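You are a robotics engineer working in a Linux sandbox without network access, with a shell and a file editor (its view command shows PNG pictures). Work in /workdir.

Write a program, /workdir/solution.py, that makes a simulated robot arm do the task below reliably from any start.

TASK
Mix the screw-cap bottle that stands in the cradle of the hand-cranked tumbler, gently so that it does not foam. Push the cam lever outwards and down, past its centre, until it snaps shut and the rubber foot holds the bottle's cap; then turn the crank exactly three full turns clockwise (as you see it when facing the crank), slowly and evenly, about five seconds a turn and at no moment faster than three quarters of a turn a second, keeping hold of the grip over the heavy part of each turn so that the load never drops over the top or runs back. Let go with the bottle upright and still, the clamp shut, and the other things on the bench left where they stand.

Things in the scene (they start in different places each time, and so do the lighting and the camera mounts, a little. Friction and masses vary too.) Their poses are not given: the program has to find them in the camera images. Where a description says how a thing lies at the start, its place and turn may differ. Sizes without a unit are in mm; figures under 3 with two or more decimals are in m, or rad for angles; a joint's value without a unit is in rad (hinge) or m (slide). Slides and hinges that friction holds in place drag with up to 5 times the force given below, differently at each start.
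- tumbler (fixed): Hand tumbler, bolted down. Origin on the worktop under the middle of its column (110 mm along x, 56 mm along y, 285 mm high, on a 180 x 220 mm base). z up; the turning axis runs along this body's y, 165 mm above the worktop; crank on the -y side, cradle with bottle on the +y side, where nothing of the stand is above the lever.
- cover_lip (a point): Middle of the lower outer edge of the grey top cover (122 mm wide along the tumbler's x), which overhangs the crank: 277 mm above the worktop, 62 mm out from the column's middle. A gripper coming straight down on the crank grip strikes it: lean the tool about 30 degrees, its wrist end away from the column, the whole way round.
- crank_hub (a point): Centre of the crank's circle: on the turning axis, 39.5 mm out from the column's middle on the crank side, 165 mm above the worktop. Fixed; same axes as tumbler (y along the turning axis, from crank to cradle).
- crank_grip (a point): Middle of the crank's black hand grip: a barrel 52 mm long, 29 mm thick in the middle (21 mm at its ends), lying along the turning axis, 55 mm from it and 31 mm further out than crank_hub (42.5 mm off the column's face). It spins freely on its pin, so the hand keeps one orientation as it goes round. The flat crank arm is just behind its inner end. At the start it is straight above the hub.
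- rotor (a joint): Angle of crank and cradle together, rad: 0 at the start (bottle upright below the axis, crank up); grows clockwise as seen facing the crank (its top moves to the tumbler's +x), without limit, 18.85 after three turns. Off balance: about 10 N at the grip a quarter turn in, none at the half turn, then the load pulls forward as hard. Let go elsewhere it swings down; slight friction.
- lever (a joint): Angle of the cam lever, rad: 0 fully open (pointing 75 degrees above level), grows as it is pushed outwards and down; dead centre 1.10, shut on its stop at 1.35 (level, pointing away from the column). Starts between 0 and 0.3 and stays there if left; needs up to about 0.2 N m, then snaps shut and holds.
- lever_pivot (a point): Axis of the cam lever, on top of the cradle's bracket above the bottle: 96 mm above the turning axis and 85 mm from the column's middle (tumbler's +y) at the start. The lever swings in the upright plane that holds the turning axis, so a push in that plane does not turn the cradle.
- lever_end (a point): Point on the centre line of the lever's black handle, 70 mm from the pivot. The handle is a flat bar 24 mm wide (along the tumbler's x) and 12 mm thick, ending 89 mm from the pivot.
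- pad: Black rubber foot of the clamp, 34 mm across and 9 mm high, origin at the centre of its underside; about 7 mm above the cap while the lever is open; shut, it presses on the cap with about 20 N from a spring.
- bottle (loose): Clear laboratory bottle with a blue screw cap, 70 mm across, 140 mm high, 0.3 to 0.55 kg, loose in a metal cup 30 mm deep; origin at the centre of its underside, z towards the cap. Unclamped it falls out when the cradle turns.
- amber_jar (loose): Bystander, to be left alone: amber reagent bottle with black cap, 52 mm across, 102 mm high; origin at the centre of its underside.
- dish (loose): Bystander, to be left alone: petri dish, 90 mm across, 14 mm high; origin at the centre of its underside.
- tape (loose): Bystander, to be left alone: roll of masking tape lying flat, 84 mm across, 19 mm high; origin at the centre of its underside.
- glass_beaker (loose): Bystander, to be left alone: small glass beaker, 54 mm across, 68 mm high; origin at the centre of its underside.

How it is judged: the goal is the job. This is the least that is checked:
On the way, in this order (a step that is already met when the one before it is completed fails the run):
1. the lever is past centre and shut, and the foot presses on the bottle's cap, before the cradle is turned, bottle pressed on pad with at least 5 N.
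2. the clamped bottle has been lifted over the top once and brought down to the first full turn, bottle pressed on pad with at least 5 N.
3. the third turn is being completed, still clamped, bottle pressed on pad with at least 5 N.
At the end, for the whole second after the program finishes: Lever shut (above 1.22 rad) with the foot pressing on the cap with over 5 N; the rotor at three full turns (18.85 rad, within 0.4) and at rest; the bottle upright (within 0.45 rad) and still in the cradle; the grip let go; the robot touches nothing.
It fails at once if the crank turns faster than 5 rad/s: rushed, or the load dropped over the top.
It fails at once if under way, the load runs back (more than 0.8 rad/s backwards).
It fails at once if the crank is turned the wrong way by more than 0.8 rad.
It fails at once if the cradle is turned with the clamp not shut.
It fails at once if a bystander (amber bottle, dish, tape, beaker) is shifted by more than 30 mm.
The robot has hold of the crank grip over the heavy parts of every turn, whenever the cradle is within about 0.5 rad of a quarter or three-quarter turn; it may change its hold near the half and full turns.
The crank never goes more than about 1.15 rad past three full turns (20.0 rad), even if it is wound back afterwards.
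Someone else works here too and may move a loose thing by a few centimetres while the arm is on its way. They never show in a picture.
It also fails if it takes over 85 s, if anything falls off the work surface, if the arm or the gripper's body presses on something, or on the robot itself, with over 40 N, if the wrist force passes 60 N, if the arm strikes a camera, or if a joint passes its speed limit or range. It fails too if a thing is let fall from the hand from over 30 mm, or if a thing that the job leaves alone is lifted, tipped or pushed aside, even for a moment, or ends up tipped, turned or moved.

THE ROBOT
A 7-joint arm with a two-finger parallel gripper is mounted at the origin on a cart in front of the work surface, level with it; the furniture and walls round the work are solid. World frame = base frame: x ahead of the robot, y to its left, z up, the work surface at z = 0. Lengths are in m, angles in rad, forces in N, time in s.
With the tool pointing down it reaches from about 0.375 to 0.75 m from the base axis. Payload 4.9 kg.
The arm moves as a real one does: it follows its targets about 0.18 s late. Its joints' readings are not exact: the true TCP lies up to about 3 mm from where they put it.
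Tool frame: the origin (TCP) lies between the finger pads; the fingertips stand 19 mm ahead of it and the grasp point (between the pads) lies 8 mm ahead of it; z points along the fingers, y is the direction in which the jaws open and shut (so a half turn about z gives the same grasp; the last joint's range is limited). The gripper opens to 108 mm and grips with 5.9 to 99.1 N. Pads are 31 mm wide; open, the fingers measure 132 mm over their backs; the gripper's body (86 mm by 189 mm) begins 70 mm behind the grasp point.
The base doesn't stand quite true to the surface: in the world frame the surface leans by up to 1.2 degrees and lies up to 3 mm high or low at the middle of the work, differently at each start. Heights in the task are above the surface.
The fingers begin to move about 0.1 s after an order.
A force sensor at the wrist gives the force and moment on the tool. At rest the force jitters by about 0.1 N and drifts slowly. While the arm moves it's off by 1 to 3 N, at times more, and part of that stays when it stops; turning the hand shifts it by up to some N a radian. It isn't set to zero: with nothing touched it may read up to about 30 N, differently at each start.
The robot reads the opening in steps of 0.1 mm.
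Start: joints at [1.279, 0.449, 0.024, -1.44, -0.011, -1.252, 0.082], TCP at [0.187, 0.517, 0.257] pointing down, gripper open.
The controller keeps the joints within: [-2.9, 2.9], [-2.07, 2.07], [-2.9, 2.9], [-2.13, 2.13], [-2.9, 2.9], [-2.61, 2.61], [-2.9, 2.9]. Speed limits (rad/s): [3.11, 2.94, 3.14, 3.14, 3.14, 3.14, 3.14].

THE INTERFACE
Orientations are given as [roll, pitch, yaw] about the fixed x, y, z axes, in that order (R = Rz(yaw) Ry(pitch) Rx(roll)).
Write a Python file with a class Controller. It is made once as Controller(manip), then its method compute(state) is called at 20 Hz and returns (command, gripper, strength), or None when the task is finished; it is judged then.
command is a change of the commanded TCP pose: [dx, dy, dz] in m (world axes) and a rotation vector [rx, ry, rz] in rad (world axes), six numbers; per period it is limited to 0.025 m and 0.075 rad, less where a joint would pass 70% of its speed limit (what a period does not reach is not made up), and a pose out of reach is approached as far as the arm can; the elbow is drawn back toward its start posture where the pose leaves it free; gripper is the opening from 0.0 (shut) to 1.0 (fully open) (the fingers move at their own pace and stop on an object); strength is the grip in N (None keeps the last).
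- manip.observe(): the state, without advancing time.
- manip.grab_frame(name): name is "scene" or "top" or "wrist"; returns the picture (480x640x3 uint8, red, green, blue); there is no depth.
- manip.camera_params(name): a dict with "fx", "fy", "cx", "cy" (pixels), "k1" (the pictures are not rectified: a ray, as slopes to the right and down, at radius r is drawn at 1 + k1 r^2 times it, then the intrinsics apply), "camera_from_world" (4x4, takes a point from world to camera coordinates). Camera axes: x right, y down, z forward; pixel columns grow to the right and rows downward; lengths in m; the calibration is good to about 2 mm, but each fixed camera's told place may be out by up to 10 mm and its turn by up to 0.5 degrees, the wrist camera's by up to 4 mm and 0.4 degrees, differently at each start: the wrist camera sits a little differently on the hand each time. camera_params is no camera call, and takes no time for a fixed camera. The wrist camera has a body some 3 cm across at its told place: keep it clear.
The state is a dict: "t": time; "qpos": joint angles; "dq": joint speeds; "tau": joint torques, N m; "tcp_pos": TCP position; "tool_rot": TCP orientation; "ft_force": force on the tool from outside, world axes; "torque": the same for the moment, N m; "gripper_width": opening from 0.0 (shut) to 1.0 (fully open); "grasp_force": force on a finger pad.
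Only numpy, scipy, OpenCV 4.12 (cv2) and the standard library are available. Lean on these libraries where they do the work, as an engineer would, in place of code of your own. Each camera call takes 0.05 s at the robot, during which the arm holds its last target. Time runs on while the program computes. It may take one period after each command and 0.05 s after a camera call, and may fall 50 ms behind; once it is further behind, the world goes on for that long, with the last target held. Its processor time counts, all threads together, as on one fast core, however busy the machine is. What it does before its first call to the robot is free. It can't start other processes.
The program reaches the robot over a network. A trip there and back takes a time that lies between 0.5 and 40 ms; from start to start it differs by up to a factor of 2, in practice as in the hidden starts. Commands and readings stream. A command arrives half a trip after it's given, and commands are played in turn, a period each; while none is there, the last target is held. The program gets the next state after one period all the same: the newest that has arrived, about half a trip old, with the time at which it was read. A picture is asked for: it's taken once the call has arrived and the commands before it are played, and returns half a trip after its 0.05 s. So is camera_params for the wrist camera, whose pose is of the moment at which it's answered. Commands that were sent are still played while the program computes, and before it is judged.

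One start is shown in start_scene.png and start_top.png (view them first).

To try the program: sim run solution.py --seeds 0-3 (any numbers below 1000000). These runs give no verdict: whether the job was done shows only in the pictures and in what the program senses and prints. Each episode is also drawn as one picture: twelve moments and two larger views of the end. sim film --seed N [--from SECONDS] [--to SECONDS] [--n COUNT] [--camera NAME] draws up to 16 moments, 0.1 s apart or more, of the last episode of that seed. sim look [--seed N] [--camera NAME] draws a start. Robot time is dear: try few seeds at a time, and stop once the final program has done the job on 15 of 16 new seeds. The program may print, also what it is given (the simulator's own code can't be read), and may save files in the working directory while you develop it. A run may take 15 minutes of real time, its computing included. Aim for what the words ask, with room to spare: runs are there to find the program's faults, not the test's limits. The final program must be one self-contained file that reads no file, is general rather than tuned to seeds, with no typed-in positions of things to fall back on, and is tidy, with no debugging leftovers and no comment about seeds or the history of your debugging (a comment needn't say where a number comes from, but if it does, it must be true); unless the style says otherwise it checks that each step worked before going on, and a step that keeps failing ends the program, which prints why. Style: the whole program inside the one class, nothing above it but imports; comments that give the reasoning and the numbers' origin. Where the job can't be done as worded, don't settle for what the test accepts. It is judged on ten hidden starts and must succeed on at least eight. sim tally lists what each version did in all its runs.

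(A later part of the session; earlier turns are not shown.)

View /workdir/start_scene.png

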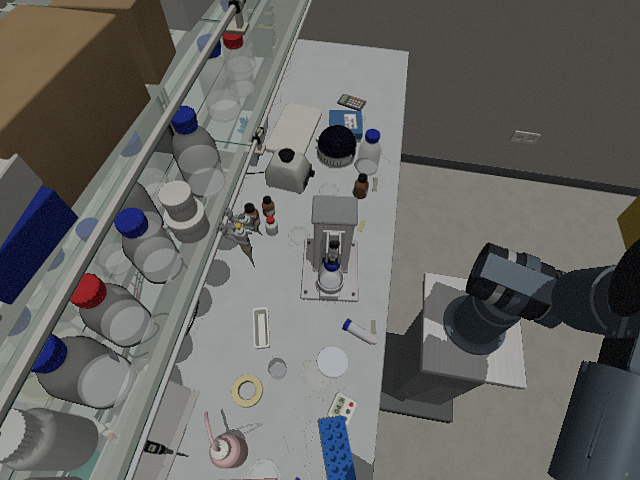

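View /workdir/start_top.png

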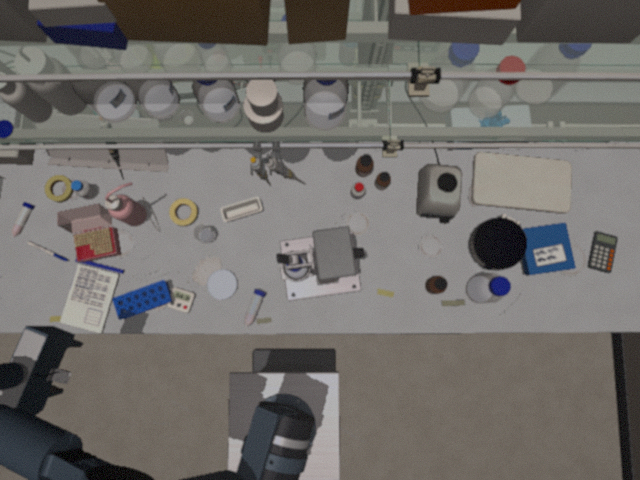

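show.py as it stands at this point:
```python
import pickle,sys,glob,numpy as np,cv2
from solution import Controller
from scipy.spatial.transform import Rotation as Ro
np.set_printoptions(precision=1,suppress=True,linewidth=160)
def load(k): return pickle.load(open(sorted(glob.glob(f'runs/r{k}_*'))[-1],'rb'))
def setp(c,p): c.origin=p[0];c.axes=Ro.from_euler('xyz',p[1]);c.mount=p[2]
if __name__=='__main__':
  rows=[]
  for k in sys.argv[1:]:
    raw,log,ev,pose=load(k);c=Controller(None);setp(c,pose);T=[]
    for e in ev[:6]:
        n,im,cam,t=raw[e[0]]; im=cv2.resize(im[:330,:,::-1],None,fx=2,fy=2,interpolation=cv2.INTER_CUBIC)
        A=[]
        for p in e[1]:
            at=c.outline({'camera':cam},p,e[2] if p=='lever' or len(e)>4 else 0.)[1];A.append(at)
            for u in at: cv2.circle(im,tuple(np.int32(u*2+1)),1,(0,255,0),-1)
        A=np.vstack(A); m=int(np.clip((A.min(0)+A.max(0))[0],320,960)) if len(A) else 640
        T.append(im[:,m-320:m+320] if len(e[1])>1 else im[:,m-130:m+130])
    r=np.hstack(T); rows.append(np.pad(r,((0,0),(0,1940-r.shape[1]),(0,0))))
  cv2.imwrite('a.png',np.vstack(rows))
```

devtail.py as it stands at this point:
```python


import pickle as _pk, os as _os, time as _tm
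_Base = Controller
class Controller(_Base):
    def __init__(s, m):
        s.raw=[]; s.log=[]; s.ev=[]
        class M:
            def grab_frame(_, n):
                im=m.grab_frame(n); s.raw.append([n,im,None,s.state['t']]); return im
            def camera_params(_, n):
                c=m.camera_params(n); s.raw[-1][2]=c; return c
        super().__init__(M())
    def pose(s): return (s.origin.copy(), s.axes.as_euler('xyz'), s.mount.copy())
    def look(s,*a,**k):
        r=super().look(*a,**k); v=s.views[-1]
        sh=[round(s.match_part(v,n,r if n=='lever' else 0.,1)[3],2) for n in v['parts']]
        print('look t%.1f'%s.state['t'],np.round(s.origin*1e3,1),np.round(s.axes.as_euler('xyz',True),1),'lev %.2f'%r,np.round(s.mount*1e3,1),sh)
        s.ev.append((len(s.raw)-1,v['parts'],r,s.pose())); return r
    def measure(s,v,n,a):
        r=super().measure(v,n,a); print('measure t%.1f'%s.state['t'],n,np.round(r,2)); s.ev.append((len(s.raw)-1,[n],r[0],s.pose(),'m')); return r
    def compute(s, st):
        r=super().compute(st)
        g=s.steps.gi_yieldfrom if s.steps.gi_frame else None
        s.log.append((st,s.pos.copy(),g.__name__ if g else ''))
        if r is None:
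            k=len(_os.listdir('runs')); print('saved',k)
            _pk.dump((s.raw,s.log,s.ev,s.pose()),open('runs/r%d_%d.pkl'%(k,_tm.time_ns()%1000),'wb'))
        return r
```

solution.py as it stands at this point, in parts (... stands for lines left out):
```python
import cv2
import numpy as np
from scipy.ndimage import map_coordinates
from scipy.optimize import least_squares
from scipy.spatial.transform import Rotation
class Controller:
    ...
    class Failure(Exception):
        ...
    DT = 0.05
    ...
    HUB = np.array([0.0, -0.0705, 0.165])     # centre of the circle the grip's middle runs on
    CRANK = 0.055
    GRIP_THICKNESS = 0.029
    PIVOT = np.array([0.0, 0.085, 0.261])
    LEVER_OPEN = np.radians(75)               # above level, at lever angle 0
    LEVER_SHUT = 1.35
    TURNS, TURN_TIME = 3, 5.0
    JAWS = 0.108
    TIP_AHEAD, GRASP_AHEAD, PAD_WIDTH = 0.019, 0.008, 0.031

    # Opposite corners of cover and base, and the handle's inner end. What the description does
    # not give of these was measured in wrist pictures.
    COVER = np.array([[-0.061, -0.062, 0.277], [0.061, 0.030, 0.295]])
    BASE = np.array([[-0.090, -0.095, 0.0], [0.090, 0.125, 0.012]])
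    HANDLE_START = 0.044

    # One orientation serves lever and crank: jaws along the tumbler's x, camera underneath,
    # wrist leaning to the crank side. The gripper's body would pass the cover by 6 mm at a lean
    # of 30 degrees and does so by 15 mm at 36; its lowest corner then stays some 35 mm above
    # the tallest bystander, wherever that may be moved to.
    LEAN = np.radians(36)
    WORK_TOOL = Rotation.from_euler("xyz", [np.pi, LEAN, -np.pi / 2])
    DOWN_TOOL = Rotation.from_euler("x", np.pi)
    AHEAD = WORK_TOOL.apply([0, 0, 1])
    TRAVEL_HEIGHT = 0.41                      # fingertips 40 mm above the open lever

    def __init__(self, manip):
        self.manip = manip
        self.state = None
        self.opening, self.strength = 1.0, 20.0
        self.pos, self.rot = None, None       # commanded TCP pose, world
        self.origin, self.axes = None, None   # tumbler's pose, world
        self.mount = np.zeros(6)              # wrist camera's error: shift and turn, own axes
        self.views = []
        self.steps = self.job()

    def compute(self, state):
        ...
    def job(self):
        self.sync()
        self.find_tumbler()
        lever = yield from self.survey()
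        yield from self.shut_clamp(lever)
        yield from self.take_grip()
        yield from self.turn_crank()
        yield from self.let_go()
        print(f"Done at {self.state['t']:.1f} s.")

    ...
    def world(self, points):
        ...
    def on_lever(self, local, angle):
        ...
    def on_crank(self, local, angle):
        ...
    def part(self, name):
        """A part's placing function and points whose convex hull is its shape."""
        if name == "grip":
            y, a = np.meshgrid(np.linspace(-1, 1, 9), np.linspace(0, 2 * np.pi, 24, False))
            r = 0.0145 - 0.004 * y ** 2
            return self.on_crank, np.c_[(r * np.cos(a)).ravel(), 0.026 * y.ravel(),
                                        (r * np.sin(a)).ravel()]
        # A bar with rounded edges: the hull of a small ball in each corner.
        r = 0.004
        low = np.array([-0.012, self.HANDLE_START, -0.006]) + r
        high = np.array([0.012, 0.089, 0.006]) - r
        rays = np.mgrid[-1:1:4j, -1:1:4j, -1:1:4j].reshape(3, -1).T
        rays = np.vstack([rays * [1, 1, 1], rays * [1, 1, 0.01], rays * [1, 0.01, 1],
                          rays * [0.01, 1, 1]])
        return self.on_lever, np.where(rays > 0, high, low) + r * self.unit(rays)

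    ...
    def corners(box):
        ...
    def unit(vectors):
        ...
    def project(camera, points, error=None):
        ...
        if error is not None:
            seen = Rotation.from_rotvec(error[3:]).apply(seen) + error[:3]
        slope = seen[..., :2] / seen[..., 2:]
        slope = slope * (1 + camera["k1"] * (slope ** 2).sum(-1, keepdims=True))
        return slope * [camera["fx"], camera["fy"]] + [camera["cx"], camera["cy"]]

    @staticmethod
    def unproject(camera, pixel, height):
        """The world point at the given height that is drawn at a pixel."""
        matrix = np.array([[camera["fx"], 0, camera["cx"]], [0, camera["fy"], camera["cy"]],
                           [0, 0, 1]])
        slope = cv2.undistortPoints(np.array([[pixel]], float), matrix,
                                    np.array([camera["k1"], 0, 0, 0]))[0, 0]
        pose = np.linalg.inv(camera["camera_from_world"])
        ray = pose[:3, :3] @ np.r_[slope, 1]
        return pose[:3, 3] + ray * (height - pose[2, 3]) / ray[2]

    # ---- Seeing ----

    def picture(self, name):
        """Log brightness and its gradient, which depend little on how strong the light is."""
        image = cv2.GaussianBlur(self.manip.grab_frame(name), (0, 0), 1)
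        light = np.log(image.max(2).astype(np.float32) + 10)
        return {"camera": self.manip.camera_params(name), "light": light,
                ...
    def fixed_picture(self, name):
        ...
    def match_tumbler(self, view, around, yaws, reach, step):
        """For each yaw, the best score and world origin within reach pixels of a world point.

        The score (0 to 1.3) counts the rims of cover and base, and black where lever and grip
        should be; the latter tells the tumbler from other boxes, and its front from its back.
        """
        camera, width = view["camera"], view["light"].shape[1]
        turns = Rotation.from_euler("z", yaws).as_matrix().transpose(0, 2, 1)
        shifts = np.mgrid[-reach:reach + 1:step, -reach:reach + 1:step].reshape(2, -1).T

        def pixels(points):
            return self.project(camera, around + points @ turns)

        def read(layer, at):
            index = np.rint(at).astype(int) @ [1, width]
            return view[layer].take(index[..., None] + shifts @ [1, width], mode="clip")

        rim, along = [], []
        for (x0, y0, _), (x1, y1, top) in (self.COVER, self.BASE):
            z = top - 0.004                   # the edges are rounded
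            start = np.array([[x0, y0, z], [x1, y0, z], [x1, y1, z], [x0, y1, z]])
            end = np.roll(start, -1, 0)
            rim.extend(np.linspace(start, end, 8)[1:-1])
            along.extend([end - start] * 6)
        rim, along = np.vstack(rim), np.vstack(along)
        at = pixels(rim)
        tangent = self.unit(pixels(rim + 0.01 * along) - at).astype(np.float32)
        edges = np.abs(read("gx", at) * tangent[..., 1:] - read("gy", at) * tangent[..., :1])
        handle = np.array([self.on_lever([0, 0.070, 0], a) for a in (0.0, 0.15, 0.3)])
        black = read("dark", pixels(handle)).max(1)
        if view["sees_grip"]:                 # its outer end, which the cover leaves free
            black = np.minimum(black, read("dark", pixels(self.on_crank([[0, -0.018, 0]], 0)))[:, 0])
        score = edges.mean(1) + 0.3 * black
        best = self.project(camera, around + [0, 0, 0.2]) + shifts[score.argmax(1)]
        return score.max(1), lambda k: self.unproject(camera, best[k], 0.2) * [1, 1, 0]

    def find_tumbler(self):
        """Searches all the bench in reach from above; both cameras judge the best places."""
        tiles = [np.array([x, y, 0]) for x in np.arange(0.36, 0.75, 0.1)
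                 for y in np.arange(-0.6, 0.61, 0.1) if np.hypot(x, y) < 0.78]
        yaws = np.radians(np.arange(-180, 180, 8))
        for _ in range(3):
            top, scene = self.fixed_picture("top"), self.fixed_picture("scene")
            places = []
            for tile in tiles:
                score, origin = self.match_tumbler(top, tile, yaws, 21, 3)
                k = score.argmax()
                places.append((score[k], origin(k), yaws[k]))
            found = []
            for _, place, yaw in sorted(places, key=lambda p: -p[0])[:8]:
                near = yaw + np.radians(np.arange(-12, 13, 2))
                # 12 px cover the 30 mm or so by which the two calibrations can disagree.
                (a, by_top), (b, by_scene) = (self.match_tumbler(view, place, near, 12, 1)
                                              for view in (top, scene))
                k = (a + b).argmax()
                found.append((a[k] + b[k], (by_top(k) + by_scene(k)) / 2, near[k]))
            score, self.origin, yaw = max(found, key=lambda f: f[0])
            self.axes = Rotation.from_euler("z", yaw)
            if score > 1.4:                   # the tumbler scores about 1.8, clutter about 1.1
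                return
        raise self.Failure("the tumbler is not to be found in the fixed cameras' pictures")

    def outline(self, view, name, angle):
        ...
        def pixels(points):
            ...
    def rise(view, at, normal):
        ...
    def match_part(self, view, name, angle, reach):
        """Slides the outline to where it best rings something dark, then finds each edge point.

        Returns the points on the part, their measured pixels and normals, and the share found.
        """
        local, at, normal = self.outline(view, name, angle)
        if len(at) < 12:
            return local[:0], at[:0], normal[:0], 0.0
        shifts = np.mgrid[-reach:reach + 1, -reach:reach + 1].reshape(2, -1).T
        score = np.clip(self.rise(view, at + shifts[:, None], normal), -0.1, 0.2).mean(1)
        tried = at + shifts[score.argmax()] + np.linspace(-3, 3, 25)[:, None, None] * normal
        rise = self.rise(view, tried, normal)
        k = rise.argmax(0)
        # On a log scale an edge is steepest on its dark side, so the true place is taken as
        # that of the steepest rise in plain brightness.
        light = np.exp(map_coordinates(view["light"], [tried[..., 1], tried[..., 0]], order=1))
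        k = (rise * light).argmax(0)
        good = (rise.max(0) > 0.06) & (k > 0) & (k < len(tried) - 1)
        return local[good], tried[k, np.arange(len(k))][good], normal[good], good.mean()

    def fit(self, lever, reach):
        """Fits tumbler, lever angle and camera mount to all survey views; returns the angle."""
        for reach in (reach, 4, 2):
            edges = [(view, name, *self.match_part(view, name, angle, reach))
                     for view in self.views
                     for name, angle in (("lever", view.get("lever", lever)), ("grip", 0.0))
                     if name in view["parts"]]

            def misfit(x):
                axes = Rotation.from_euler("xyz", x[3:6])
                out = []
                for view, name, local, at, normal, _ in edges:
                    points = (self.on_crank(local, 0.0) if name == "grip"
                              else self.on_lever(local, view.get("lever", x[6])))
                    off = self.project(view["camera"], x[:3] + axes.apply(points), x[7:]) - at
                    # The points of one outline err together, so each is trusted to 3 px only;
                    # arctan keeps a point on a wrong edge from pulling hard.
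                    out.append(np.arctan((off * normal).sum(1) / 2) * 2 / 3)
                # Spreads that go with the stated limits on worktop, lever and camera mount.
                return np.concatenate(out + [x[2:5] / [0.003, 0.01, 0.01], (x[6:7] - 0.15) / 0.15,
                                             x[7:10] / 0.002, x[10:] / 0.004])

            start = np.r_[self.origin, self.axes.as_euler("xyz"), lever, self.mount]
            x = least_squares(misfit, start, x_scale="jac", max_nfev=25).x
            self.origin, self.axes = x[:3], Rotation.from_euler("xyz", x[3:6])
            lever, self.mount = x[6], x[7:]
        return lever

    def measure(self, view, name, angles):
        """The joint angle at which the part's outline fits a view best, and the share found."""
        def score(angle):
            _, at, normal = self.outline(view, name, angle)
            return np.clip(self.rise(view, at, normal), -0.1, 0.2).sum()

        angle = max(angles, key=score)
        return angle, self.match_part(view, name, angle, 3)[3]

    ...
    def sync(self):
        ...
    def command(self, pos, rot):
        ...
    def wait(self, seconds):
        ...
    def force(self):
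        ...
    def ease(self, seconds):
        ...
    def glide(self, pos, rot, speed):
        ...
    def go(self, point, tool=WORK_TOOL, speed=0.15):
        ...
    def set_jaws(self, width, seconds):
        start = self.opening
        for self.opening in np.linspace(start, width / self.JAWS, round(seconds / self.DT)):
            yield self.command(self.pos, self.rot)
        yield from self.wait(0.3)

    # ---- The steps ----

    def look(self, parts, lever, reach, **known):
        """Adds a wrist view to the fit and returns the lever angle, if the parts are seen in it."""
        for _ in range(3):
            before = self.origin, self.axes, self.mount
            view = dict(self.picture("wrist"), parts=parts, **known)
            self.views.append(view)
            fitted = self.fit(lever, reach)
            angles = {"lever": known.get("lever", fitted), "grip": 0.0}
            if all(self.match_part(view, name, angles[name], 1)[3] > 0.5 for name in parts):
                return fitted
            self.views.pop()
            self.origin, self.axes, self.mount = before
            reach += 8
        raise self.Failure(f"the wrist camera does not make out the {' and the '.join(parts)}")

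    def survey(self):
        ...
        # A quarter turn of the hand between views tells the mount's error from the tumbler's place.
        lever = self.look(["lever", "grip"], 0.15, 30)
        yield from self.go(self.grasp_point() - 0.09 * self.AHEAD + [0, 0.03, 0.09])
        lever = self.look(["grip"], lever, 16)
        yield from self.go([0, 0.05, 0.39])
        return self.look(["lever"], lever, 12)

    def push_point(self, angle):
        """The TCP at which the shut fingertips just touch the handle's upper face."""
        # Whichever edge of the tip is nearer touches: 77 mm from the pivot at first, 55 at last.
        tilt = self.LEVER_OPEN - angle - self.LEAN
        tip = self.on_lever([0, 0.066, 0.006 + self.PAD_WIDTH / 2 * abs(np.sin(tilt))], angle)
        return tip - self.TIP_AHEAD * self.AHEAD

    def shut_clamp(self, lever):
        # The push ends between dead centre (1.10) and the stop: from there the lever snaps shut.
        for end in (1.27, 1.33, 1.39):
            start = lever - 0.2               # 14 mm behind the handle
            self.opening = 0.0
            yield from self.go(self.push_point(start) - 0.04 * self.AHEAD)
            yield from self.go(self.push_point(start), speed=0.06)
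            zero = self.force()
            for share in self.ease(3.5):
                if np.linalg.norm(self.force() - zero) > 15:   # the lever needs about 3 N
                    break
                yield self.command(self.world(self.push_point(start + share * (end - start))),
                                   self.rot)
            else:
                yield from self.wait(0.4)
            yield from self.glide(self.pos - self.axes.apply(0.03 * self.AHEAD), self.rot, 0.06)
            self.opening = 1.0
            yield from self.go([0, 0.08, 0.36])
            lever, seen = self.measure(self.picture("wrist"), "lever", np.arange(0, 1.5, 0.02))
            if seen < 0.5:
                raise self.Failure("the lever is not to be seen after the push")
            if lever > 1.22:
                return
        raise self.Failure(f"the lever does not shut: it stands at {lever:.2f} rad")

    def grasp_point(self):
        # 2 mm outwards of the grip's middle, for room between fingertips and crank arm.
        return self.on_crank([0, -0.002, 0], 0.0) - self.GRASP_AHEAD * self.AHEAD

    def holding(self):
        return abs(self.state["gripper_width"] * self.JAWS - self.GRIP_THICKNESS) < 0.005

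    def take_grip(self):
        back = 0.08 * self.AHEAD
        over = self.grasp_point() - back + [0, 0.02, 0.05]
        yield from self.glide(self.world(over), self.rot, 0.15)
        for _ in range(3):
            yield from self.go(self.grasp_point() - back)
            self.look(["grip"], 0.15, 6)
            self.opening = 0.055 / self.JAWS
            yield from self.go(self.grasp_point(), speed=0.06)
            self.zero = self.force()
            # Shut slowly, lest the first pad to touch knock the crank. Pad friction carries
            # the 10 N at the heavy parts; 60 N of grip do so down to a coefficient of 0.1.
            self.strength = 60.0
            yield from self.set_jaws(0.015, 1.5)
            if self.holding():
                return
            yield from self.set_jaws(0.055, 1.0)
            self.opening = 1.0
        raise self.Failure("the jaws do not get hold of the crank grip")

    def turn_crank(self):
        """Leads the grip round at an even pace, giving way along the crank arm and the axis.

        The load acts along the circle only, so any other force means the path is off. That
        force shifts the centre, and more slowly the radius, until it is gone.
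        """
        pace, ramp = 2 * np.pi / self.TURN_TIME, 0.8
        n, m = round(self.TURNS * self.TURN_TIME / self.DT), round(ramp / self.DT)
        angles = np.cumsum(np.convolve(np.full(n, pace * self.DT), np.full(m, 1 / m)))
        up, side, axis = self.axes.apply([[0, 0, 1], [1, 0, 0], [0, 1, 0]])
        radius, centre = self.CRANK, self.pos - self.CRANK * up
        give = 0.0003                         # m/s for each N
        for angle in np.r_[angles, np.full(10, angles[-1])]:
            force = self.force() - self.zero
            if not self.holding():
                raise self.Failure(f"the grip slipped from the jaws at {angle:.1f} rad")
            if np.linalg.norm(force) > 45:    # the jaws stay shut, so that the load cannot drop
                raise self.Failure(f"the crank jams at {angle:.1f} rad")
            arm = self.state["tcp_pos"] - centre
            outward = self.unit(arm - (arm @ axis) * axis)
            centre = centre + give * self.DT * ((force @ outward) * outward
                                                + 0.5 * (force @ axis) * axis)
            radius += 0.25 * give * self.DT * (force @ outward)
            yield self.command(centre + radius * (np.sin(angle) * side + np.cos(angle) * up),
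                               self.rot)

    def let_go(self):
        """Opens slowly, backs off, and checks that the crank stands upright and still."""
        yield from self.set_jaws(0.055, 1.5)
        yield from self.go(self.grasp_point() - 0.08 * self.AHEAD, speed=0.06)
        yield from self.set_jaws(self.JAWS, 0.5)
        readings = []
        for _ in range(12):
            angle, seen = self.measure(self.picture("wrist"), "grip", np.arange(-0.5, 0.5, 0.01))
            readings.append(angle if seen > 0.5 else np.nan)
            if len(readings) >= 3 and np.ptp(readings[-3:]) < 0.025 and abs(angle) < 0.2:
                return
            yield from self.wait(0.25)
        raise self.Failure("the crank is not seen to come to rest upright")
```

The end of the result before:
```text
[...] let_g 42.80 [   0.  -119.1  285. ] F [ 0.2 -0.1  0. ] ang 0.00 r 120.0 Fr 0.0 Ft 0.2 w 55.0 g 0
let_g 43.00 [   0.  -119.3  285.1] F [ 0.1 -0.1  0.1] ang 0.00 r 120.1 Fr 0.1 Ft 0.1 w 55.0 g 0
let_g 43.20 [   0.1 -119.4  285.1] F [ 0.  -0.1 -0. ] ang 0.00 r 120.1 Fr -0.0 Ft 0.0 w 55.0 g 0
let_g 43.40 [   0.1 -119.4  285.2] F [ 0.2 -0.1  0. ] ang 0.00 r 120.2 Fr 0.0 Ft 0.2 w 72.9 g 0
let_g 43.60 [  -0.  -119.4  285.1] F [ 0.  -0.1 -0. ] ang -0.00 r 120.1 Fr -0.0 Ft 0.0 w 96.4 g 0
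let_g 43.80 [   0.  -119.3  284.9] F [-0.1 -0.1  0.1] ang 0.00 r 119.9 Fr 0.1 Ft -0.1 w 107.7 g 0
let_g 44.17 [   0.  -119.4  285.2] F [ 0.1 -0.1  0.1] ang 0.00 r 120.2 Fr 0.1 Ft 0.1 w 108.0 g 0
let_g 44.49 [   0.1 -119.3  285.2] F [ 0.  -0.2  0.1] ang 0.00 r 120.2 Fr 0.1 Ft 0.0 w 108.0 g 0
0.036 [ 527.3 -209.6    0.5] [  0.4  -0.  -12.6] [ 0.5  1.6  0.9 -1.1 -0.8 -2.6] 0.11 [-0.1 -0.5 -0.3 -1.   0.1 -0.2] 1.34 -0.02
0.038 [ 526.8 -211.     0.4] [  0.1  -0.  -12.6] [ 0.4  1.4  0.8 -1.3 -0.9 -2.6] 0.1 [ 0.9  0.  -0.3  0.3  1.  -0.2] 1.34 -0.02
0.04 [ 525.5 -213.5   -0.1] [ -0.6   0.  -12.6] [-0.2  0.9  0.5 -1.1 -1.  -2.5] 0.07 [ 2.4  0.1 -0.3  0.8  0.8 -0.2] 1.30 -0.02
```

```bash
cd /workdir; cat > k.py <<'E'
from show import *
from scipy.signal import lfilter
for k in sys.argv[1:]:
  raw,log,ev,pose=load(k);c=Controller(None);setp(c,pose);I=c.axes.inv()
  L=[l for l in log if l[2]=='turn_crank'];z=[l for l in log if l[2]=='take_grip' and l[0]['grasp_force']<.1][-1][0]['ft_force']
  P=np.array([I.apply(l[0]['tcp_pos']-c.origin) for l in L]);C=np.array([I.apply(l[1]-c.origin) for l in L]);F=np.array([I.apply(l[0]['ft_force']-z) for l in L])
  cen=P[0]-[0,0,.055];a=np.unwrap(np.arctan2(P[:,0]-cen[0],P[:,2]-cen[2]));U=np.c_[np.sin(a),0*a,np.cos(a)]
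  Fr=(F*U).sum(1); rc=np.hypot(*(C-cen)[:,[0,2]].T); w=np.diff(a)/np.diff([l[0]['t'] for l in L])
  best=[]
  for d in range(0,6):
    for tau in (.01,.04,.08,.12,.18,.25):
      al=np.exp(-.05/tau);x=lfilter([1-al],[1,-al],np.r_[np.zeros(d),rc-rc[0]][:len(rc)])
      A=np.c_[x,np.ones(len(a)),*[f(n*a) for f in (np.sin,np.cos) for n in (1,2,3)]][25:-30]
      s,res=np.linalg.lstsq(A,Fr[25:-30],rcond=None)[:2];best.append((res[0]/len(A),d,tau,s[0]/1e3))
  print(k,'fit',np.round(min(best),2).tolist(),'Fr',np.abs(Fr).max().round(1),'Fy',np.abs(F[:,1]).max().round(1),'w %.2f..%.2f'%(w[20:-30].min(),w.max()),'end %.3f'%a[-1],'width',np.ptp([l[0]['gripper_width']*108 for l in L]).round(1))
  if len(sys.argv)==2: print(Fr[:160]);print((rc[:160]*1e3).round(2).tolist())
E
python3 k.py 0
```

```text
0 fit [3.25, 3.0, 0.01, -2.65] Fr 7.9 Fy 6.6 w 1.07..1.47 end 18.848 width 0.0
[-0.6 -1.  -0.9 -0.7 -1.1 -6.2 -6.  -4.8 -3.6 -2.4 -1.   0.   1.8  3.1  4.   5.2  4.9  5.2  4.8  4.2  4.3  4.2  4.   4.7  4.2  3.8  2.8  2.2  1.8  1.6  1.
 -0.1 -0.7 -2.9 -3.7 -3.5 -4.8 -5.2 -5.8 -5.4 -5.4 -5.2 -4.9 -4.2 -4.7 -5.7 -5.5 -5.  -4.3 -3.6 -2.7 -2.3 -1.6 -0.9  1.2  2.2  3.4  3.5  3.8  3.8  2.8  3.
  2.8  1.1  1.5  1.2 -0.1 -0.2 -0.6 -0.7 -1.3 -0.7 -0.4 -0.6 -0.5  0.2  0.1 -0.1  0.4  0.4  0.1  0.8  0.9 -0.  -0.2  0.8  1.1  1.1  0.8  0.4  1.2  1.6  1.7
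  2.3  2.2  3.1  2.1  1.3  0.1 -1.  -2.6 -3.7 -3.1 -3.5 -3.7 -3.8 -2.5 -1.4  0.1  1.2  2.1  3.7  5.   5.4  6.   5.9  6.2  6.5  7.2  6.7  6.8  6.5  6.   6.3
  6.5  6.4  5.6  5.5  4.6  4.3  3.4  3.5  3.6  1.2  0.7  0.5  0.2 -0.9 -1.3 -1.2 -1.5 -1.3 -0.6 -0.2  0.6  0.4  0.2  0.2  0.3  0.6  1.2  1.9  2.5  3.4  4.6
  5.5  6.1  5.4  5.7  5.8]
[54.56, 54.54, 54.52, 54.5, 54.48, 54.36, 54.24, 54.15, 54.08, 54.04, 54.02, 54.02, 54.06, 54.13, 54.22, 54.32, 54.43, 54.54, 54.65, 54.74, 54.84, 54.93, 55.02, 55.13, 55.22, 55.3, 55.36, 55.41, 55.46, 55.49, 55.52, 55.52, 55.51, 55.46, 55.39, 55.33, 55.25, 55.16, 55.06, 54.96, 54.87, 54.79, 54.71, 54.65, 54.58, 54.5, 54.42, 54.36, 54.31, 54.28, 54.27, 54.26, 54.28, 54.31, 54.38, 54.46, 54.57, 54.68, 54.8, 54.92, 55.01, 55.11, 55.2, 55.26, 55.33, 55.39, 55.42, 55.45, 55.46, 55.48, 55.48, 55.49, 55.51, 55.52, 55.52, 55.54, 55.56, 55.57, 55.58, 55.59, 55.6, 55.61, 55.62, 55.62, 55.61, 55.61, 55.62, 55.62, 55.61, 55.6, 55.6, 55.6, 55.6, 55.61, 55.61, 55.63, 55.63, 55.61, 55.57, 55.5, 55.4, 55.28, 55.17, 55.05, 54.93, 54.81, 54.72, 54.64, 54.59, 54.57, 54.56, 54.58, 54.63, 54.68, 54.75, 54.81, 54.87, 54.94, 55.03, 55.1, 55.17, 55.23, 55.29, 55.34, 55.4, 55.45, 55.49, 55.52, 55.54, 55.54, 55.53, 55.52, 55.5, 55.45, 55.38, 55.31, 55.23, 55.14, 55.04, 54.94, 54.84, 54.74, 54.66, 54.59, 54.54, 54.49, 54.43, 54.39, 54.34, 54.31, 54.29, 54.29, 54.31, 54.34, 54.4, 54.48, 54.57, 54.65, 54.74, 54.83]
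```

```bash
cd /workdir; cat > ed.py <<'E'
s=open('solution.py').read()
def rep(a,b):
    global s
    assert s.count(a)==1,a
    s=s.replace(a,b)
def between(a,b,new):
    global s
    i=s.index(a);j=s.index(b,i) if b else len(s)
    s=s[:i]+new+s[j:]
rep("HANDLE_START = 0.044","HANDLE_START = 0.037")
rep("""40 mm above the open lever
""","""40 mm above the open lever
    # A view that fails, say for a smudge on the lens, is tried again from further up and aside.
    VIEW_SHIFTS = np.outer([0, 1, 2], [-0.015, 0.015, 0.025])
""")
rep("""        self.views = []
""","""        self.views = []                       # wrist pictures that the fit rests on
        self.free_force = None                # the sensor's reading just before the grasp
""")
between("        rays = np.mgrid","        return self.on_lever, np.where","""        rays = np.stack(np.meshgrid(*[[-1, -0.01, 0.01, 1]] * 3), -1).reshape(-1, 3)
""")
rep("""        k = rise.argmax(0)
        # On a log""","        # On a log")
rep("rise.max(0) > 0.06","rise.max(0) > 0.045")
rep("        good = (rise","        # A clean edge of a black part rises by some 0.3 a pixel; 0.045 lets a hazy one pass.\n        good = (rise")
rep("""            black = np.minimum(black, read("dark", pixels(self.on_crank([[0, -0.018, 0]], 0)))[:, 0])
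""","""            grip = self.on_crank([[0, -0.018, 0]], 0.0)
            black = np.minimum(black, read("dark", pixels(grip))[:, 0])
""")
rep("""        return score.max(1), lambda k: self.unproject(camera, best[k], 0.2) * [1, 1, 0]
""","""        return score.max(1), self.unproject(camera, best, 0.2) * [1, 1, 0]
""")
rep("""        best = self.project(camera, around""","""        # The shift is turned into metres at the height of most of what was matched.
        best = self.project(camera, around""")
rep("origin(k), yaws[k]","origin[k], yaws[k]")
rep("by_top(k) + by_scene(k)","by_top[k] + by_scene[k]")
between("    def unproject","    # ---- Seeing",'''    def unproject(camera, pixels, height):
        """The world points at the given height that are drawn at these pixels."""
        matrix = np.array([[camera["fx"], 0, camera["cx"]], [0, camera["fy"], camera["cy"]],
                           [0, 0, 1]])
        slopes = cv2.undistortPoints(pixels[:, None], matrix, np.array([camera["k1"], 0, 0, 0]))
        pose = np.linalg.inv(camera["camera_from_world"])
        rays = np.c_[slopes[:, 0], np.ones(len(pixels))] @ pose[:3, :3].T
        return pose[:3, 3] + rays * (height - pose[2, 3]) / rays[:, 2:]

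''')
between("    def fit(self","                    off = self.project",'''    def fit(self, first_reach):
        """Fits tumbler's pose, lever's starting angle and camera mount to all the wrist views."""
        for reach in (first_reach, 4, 2):
            edges = [(view, name, *self.match_part(view, name, self.start_angle(name), reach))
                     for view in self.views for name in view["parts"]]

            def misfit(x):
                axes = Rotation.from_euler("xyz", x[3:6])
                out = []
                for view, name, local, at, normal, _ in edges:
                    points = (self.on_crank(local, 0.0) if name == "grip"
                              else self.on_lever(local, x[6]))
''')
between("            start = np.r_[self.origin","    def measure",'''            start = np.r_[self.origin, self.axes.as_euler("xyz"), self.lever, self.mount]
            x = least_squares(misfit, start, x_scale="jac", max_nfev=25).x
            self.origin, self.axes = x[:3], Rotation.from_euler("xyz", x[3:6])
            self.lever, self.mount = x[6], x[7:]

    def start_angle(self, name):
        return self.lever if name == "lever" else 0.0

''')
rep("""        self.mount = np.zeros(6) ""","""        self.lever = 0.15                     # its starting angle; until seen, mid-range
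        self.mount = np.zeros(6) """)
rep("""        lever = yield from self.survey()
        yield from self.shut_clamp(lever)""","""        yield from self.survey()
        yield from self.shut_clamp()""")
between("    def look(self","    def push_point",'''    def look(self, point, parts, reach, tool=WORK_TOOL):
        """Adds a wrist view to the fit; it is kept if over half of each outline is then found."""
        for shift in self.VIEW_SHIFTS:
            yield from self.go(point + shift, tool)
            before = self.origin, self.axes, self.lever, self.mount
            view = dict(self.picture("wrist"), parts=parts)
            self.views.append(view)
            self.fit(reach)
            if all(self.match_part(view, n, self.start_angle(n), 1)[3] > 0.5 for n in parts):
                return
            self.views.pop()
            self.origin, self.axes, self.lever, self.mount = before
            reach += 8
        raise self.Failure(f"the wrist camera does not make out the {' and the '.join(parts)}")

    def read_angle(self, point, name, angles):
        """Finds the present angle of lever or crank with the wrist camera."""
        for shift in self.VIEW_SHIFTS:
            yield from self.go(point + shift)
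            angle, share = self.measure(self.picture("wrist"), name, angles)
            if share > 0.5:
                return angle
        raise self.Failure(f"the {name} is not to be seen where it should be")

    def survey(self):
        """Looks at the tumbler from above and from the crank side."""
        # The hand rises on its way to a point halfway round the base, which keeps it clear of
        # the robot itself, of the things on the bench and of the shelves.
        above = np.array([-0.085, 0.0, self.TRAVEL_HEIGHT])   # camera about over the column
        goal = self.world(above)
        middle = self.unit(self.unit(self.pos[:2]) + self.unit(goal[:2])) * np.hypot(*goal[:2])
        halfway = Rotation.concatenate([self.rot, self.axes * self.DOWN_TOOL]).mean()
        yield from self.glide(np.r_[middle, goal[2]], halfway, 0.25)
        # The hand's quarter turn after the first view tells the mount's error from the tumbler's
        # place. 30 px are some 20 mm at the lever, what the fixed cameras may be out by.
        yield from self.look(above, ["lever", "grip"], 30, self.DOWN_TOOL)
        yield from self.look(np.array([0, -0.100, 0.39]), ["grip"], 16)
        yield from self.look(np.array([0, 0.050, 0.39]), ["lever"], 12)

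''')
rep("""    def shut_clamp(self, lever):
""",'''    def shut_clamp(self):
        """Pushes the lever down its arc, then checks by eye that it has snapped shut."""
        lever = self.lever
''')
rep("from there the lever snaps shut.\n","from there the lever snaps shut.\n        # If it has not, the next push goes some 3 mm further.\n")
between("            yield from self.go([0, 0.08, 0.36])","            if lever > 1.22","""            # Seen from a slant, a lever short of its stop shows clearly out of place.
            lever = yield from self.read_angle(np.array([0, 0.08, 0.36]), "lever",
                                               np.arange(0, 1.5, 0.02))
""")
rep("""            self.opening = 0.0
            yield from self.go(self.push_point(start) - 0.04 * self.AHEAD)
""","""            yield from self.go(self.push_point(start) - 0.04 * self.AHEAD)
            yield from self.set_jaws(0.0, 0.8)
""")
between("    def take_grip","            # Shut slowly",'''    def take_grip(self):
        """Crosses the cover, takes a last look, and closes the jaws on the grip."""
        ready = self.grasp_point() - 0.08 * self.AHEAD
        over = np.array([0, ready[1] + 0.02, 0.35])   # fingertips 30 mm above the cover
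        yield from self.glide(self.world(over), self.rot, 0.15)
        for _ in range(3):
            yield from self.look(ready, ["grip"], 6)
            self.opening = 0.055 / self.JAWS          # 13 mm of room on each side of the grip
            yield from self.go(ready)
            yield from self.go(self.grasp_point(), speed=0.06)
            self.free_force = self.force()
''')
rep("""            yield from self.set_jaws(0.055, 1.0)
            self.opening = 1.0
""","""            yield from self.set_jaws(self.JAWS, 2.5)
""")
rep("self.force() - self.zero","self.force() - self.free_force")
rep("""        angles = np.cumsum""","""        # An even pace with a ramp at each end; the steps add up to the three turns exactly.
        angles = np.cumsum""")
rep("""        give = 0.0003                         # m/s for each N
""","""        # In m/s for each N. Against the arm's stiffness of a few N/mm it acts in about a second,
        # slowly enough for the 0.18 s lag.
        give = 0.0003
""")
between("    def let_go",None,'''    def let_go(self):
        """Opens slowly, backs off, and checks that the crank stands upright and still."""
        clear = self.grasp_point() - 0.08 * self.AHEAD
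        yield from self.set_jaws(0.055, 1.5)
        yield from self.go(clear, speed=0.06)
        self.opening = 1.0
        readings = []
        for _ in range(6):
            readings.append((yield from self.read_angle(clear, "grip", np.arange(-0.5, 0.5, 0.01))))
            if len(readings) >= 3 and np.ptp(readings[-3:]) < 0.025 and abs(readings[-1]) < 0.2:
                return
        raise self.Failure("the crank is not seen to come to rest upright")
''')
open('solution.py','w').write(s)
d=open('devtail.py').read()
i=d.index("    def look");j=d.index("    def measure")
d=d[:i]+'''    def fit(s,r):
        super().fit(r); v=s.views[-1]
        sh=[float(round(s.match_part(v,n,s.start_angle(n),1)[3],2)) for n in v['parts']]
        np.set_printoptions(suppress=True)
        print('look t%.1f'%s.state['t'],np.round(s.origin*1e3,1),np.round(s.axes.as_euler('xyz',True),1),'lev %.2f'%s.lever,np.round(s.mount*1e3,1),sh)
        s.ev.append((len(s.raw)-1,v['parts'],s.lever,s.pose()))
'''+d[j:]
d=d.replace("k=len(_os.listdir('runs'));","k=_tm.time_ns()//1000%10**7;")
open('devtail.py','w').write(d)
E
python3 ed.py && cat solution.py devtail.py > dev.py && for s in 10 19 12 18; do sim run dev.py --seeds $s; done | tee out.txt; K=$(grep saved out.txt | awk '{print $2}'); python3 k.py $K; python3 show.py $K
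```

View /workdir/a.png

```text
seed 10: ran (50.81 s, 0.75 s of it while the program computed)
  peaks (forces smoothed over 0.04 s; joint_speed as a share of its limit): {'wrist_N': 18.12, 'joint_speed': 0.31}
  printed:
    look t5.6 [ 419.8 -310.8   -2.3] [  0.    0.  -16.3] lev 0.08 [-0.  -0.2  1.  -0.2 -0.1 -0. ] [1.0, 1.0]
    look t8.7 [ 421.6 -313.6   -2.6] [ -0.    0.  -16.1] lev 0.09 [-1.4  1.2  1.5 -2.2 -1.9  0.1] [1.0]
    look t10.4 [ 421.3 -314.    -2.7] [  0.    0.1 -16.4] lev 0.09 [-1.8  1.8  1.7 -1.9 -1.5 -0.6] [1.0]
    measure t19.1 lever [1.34 0.83]
    look t21.5 [ 420.7 -314.6   -2.1] [ -0.1   0.1 -16.5] lev 0.08 [-1.7  1.9  1.5 -1.6 -2.1 -2.5] [1.0]
    measure t47.2 grip [-0.03  1.  ]
    measure t48.3 grip [-0.03  1.  ]
    measure t49.3 grip [-0.03  1.  ]
    Done at 49.3 s.
    saved 4378825
seed 10 drawn, picture: /workdir/pics/film_25_10.png
1 run
seed 19: ran (50.08 s, 0.59 s of it while the program computed)
  peaks (forces smoothed over 0.04 s; joint_speed as a share of its limit): {'wrist_N': 16.02, 'joint_speed': 0.17}
  printed:
    look t4.9 [ 470.7 -249.2   -2.9] [  0.1  -0.  -49.8] lev 0.04 [-0.  -0.3  1.2  0.  -0.4 -0.1] [1.0, 1.0]
    look t7.9 [ 469.2 -250.4   -3.9] [  0.1  -0.1 -49.8] lev 0.06 [-1.1 -0.5  1.2  0.2 -1.8 -0.3] [0.97]
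    look t9.6 [ 469.7 -250.    -3.5] [  0.3  -0.  -49.9] lev 0.06 [-1.1 -0.   1.3  0.3 -1.8 -0.6] [1.0]
    measure t18.4 lever [1.34 0.78]
    look t20.8 [ 469.6 -250.2   -3.3] [  0.3  -0.  -49.9] lev 0.06 [-1.1  0.   1.2  0.4 -1.9 -0.5] [1.0]
    measure t46.5 grip [-0.01  1.  ]
    measure t47.5 grip [-0.01  1.  ]
    measure t48.6 grip [-0.01  1.  ]
    Done at 48.6 s.
    saved 2861352
seed 19 drawn, picture: /workdir/pics/film_26_19.png
1 run
seed 12: ran (50.88 s, 0.73 s of it while the program computed)
  peaks (forces smoothed over 0.04 s; joint_speed as a share of its limit): {'wrist_N': 14.98, 'joint_speed': 0.34}
  printed:
    look t5.6 [ 520.1 -270.3   -0. ] [ -0.1  -0.1 -10.5] lev 0.22 [-0.  -0.   0.   0.2  0.3  0.1] [1.0, 1.0]
    look t8.7 [ 520.  -270.2    0.3] [ -0.1  -0.1 -10.5] lev 0.21 [ 0.1 -0.  -0.1  0.3  0.4 -0. ] [1.0]
    look t10.4 [ 520.  -269.8    0.7] [ -0.1  -0.1 -10.4] lev 0.20 [ 0.2 -0.5 -0.6  0.2 -0.1  0.4] [1.0]
    measure t19.2 lever [1.3  0.85]
    look t21.5 [ 519.4 -271.2    1.8] [ -0.4  -0.1 -10.5] lev 0.18 [ 0.1 -0.4 -1.   0.8 -1.1 -1.4] [1.0]
    measure t47.2 grip [0.01 1.  ]
    measure t48.3 grip [0.01 1.  ]
    measure t49.4 grip [0.01 1.  ]
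    Done at 49.4 s.
    saved 9555619
seed 12 drawn, picture: /workdir/pics/film_27_12.png
1 run
seed 18: ran (49.98 s, 0.83 s of it while the program computed)
  peaks (forces smoothed over 0.04 s; joint_speed as a share of its limit): {'wrist_N': 15.69, 'joint_speed': 0.21}
  printed:
    look t4.7 [ 483.3 -174.3   -0.9] [ -0.   -0.1 -27.5] lev 0.11 [-0.  -0.1  0.4  0.1  0.   0. ] [1.0, 1.0]
    look t7.8 [ 485.5 -174.6    0.2] [ -0.1  -0.1 -27.4] lev 0.10 [ 0.4  1.2  0.8 -1.5  0.5  0.3] [1.0]
    look t9.5 [ 486.2 -173.7    0.9] [  0.2  -0.1 -27.4] lev 0.10 [ 0.5  1.4  0.6 -1.4  0.2  0.3] [1.0]
    measure t18.4 lever [1.36 0.83]
    look t20.7 [ 485.8 -174.     1.3] [  0.1  -0.1 -27.4] lev 0.09 [ 0.5  1.4  0.4 -1.2 -0.3 -0.3] [1.0]
    measure t46.4 grip [-0.03  1.  ]
    measure t47.5 grip [-0.03  1.  ]
    measure t48.5 grip [-0.03  1.  ]
    Done at 48.5 s.
    saved 8168763
seed 18 drawn, picture: /workdir/pics/film_28_18.png
1 run
4378825 fit [2.49, 5.0, 0.08, -4.94] Fr 9.2 Fy 5.0 w 1.07..1.52 end 18.810 width 0.0
2861352 fit [3.22, 5.0, 0.04, -6.69] Fr 14.8 Fy 8.1 w 1.05..1.50 end 18.835 width 0.0
9555619 fit [3.04, 5.0, 0.04, -3.13] Fr 8.1 Fy 5.5 w 1.09..1.58 end 18.848 width 0.0
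8168763 fit [2.4, 5.0, 0.01, -4.24] Fr 8.1 Fy 6.6 w 1.12..1.47 end 18.828 width 0.0
```

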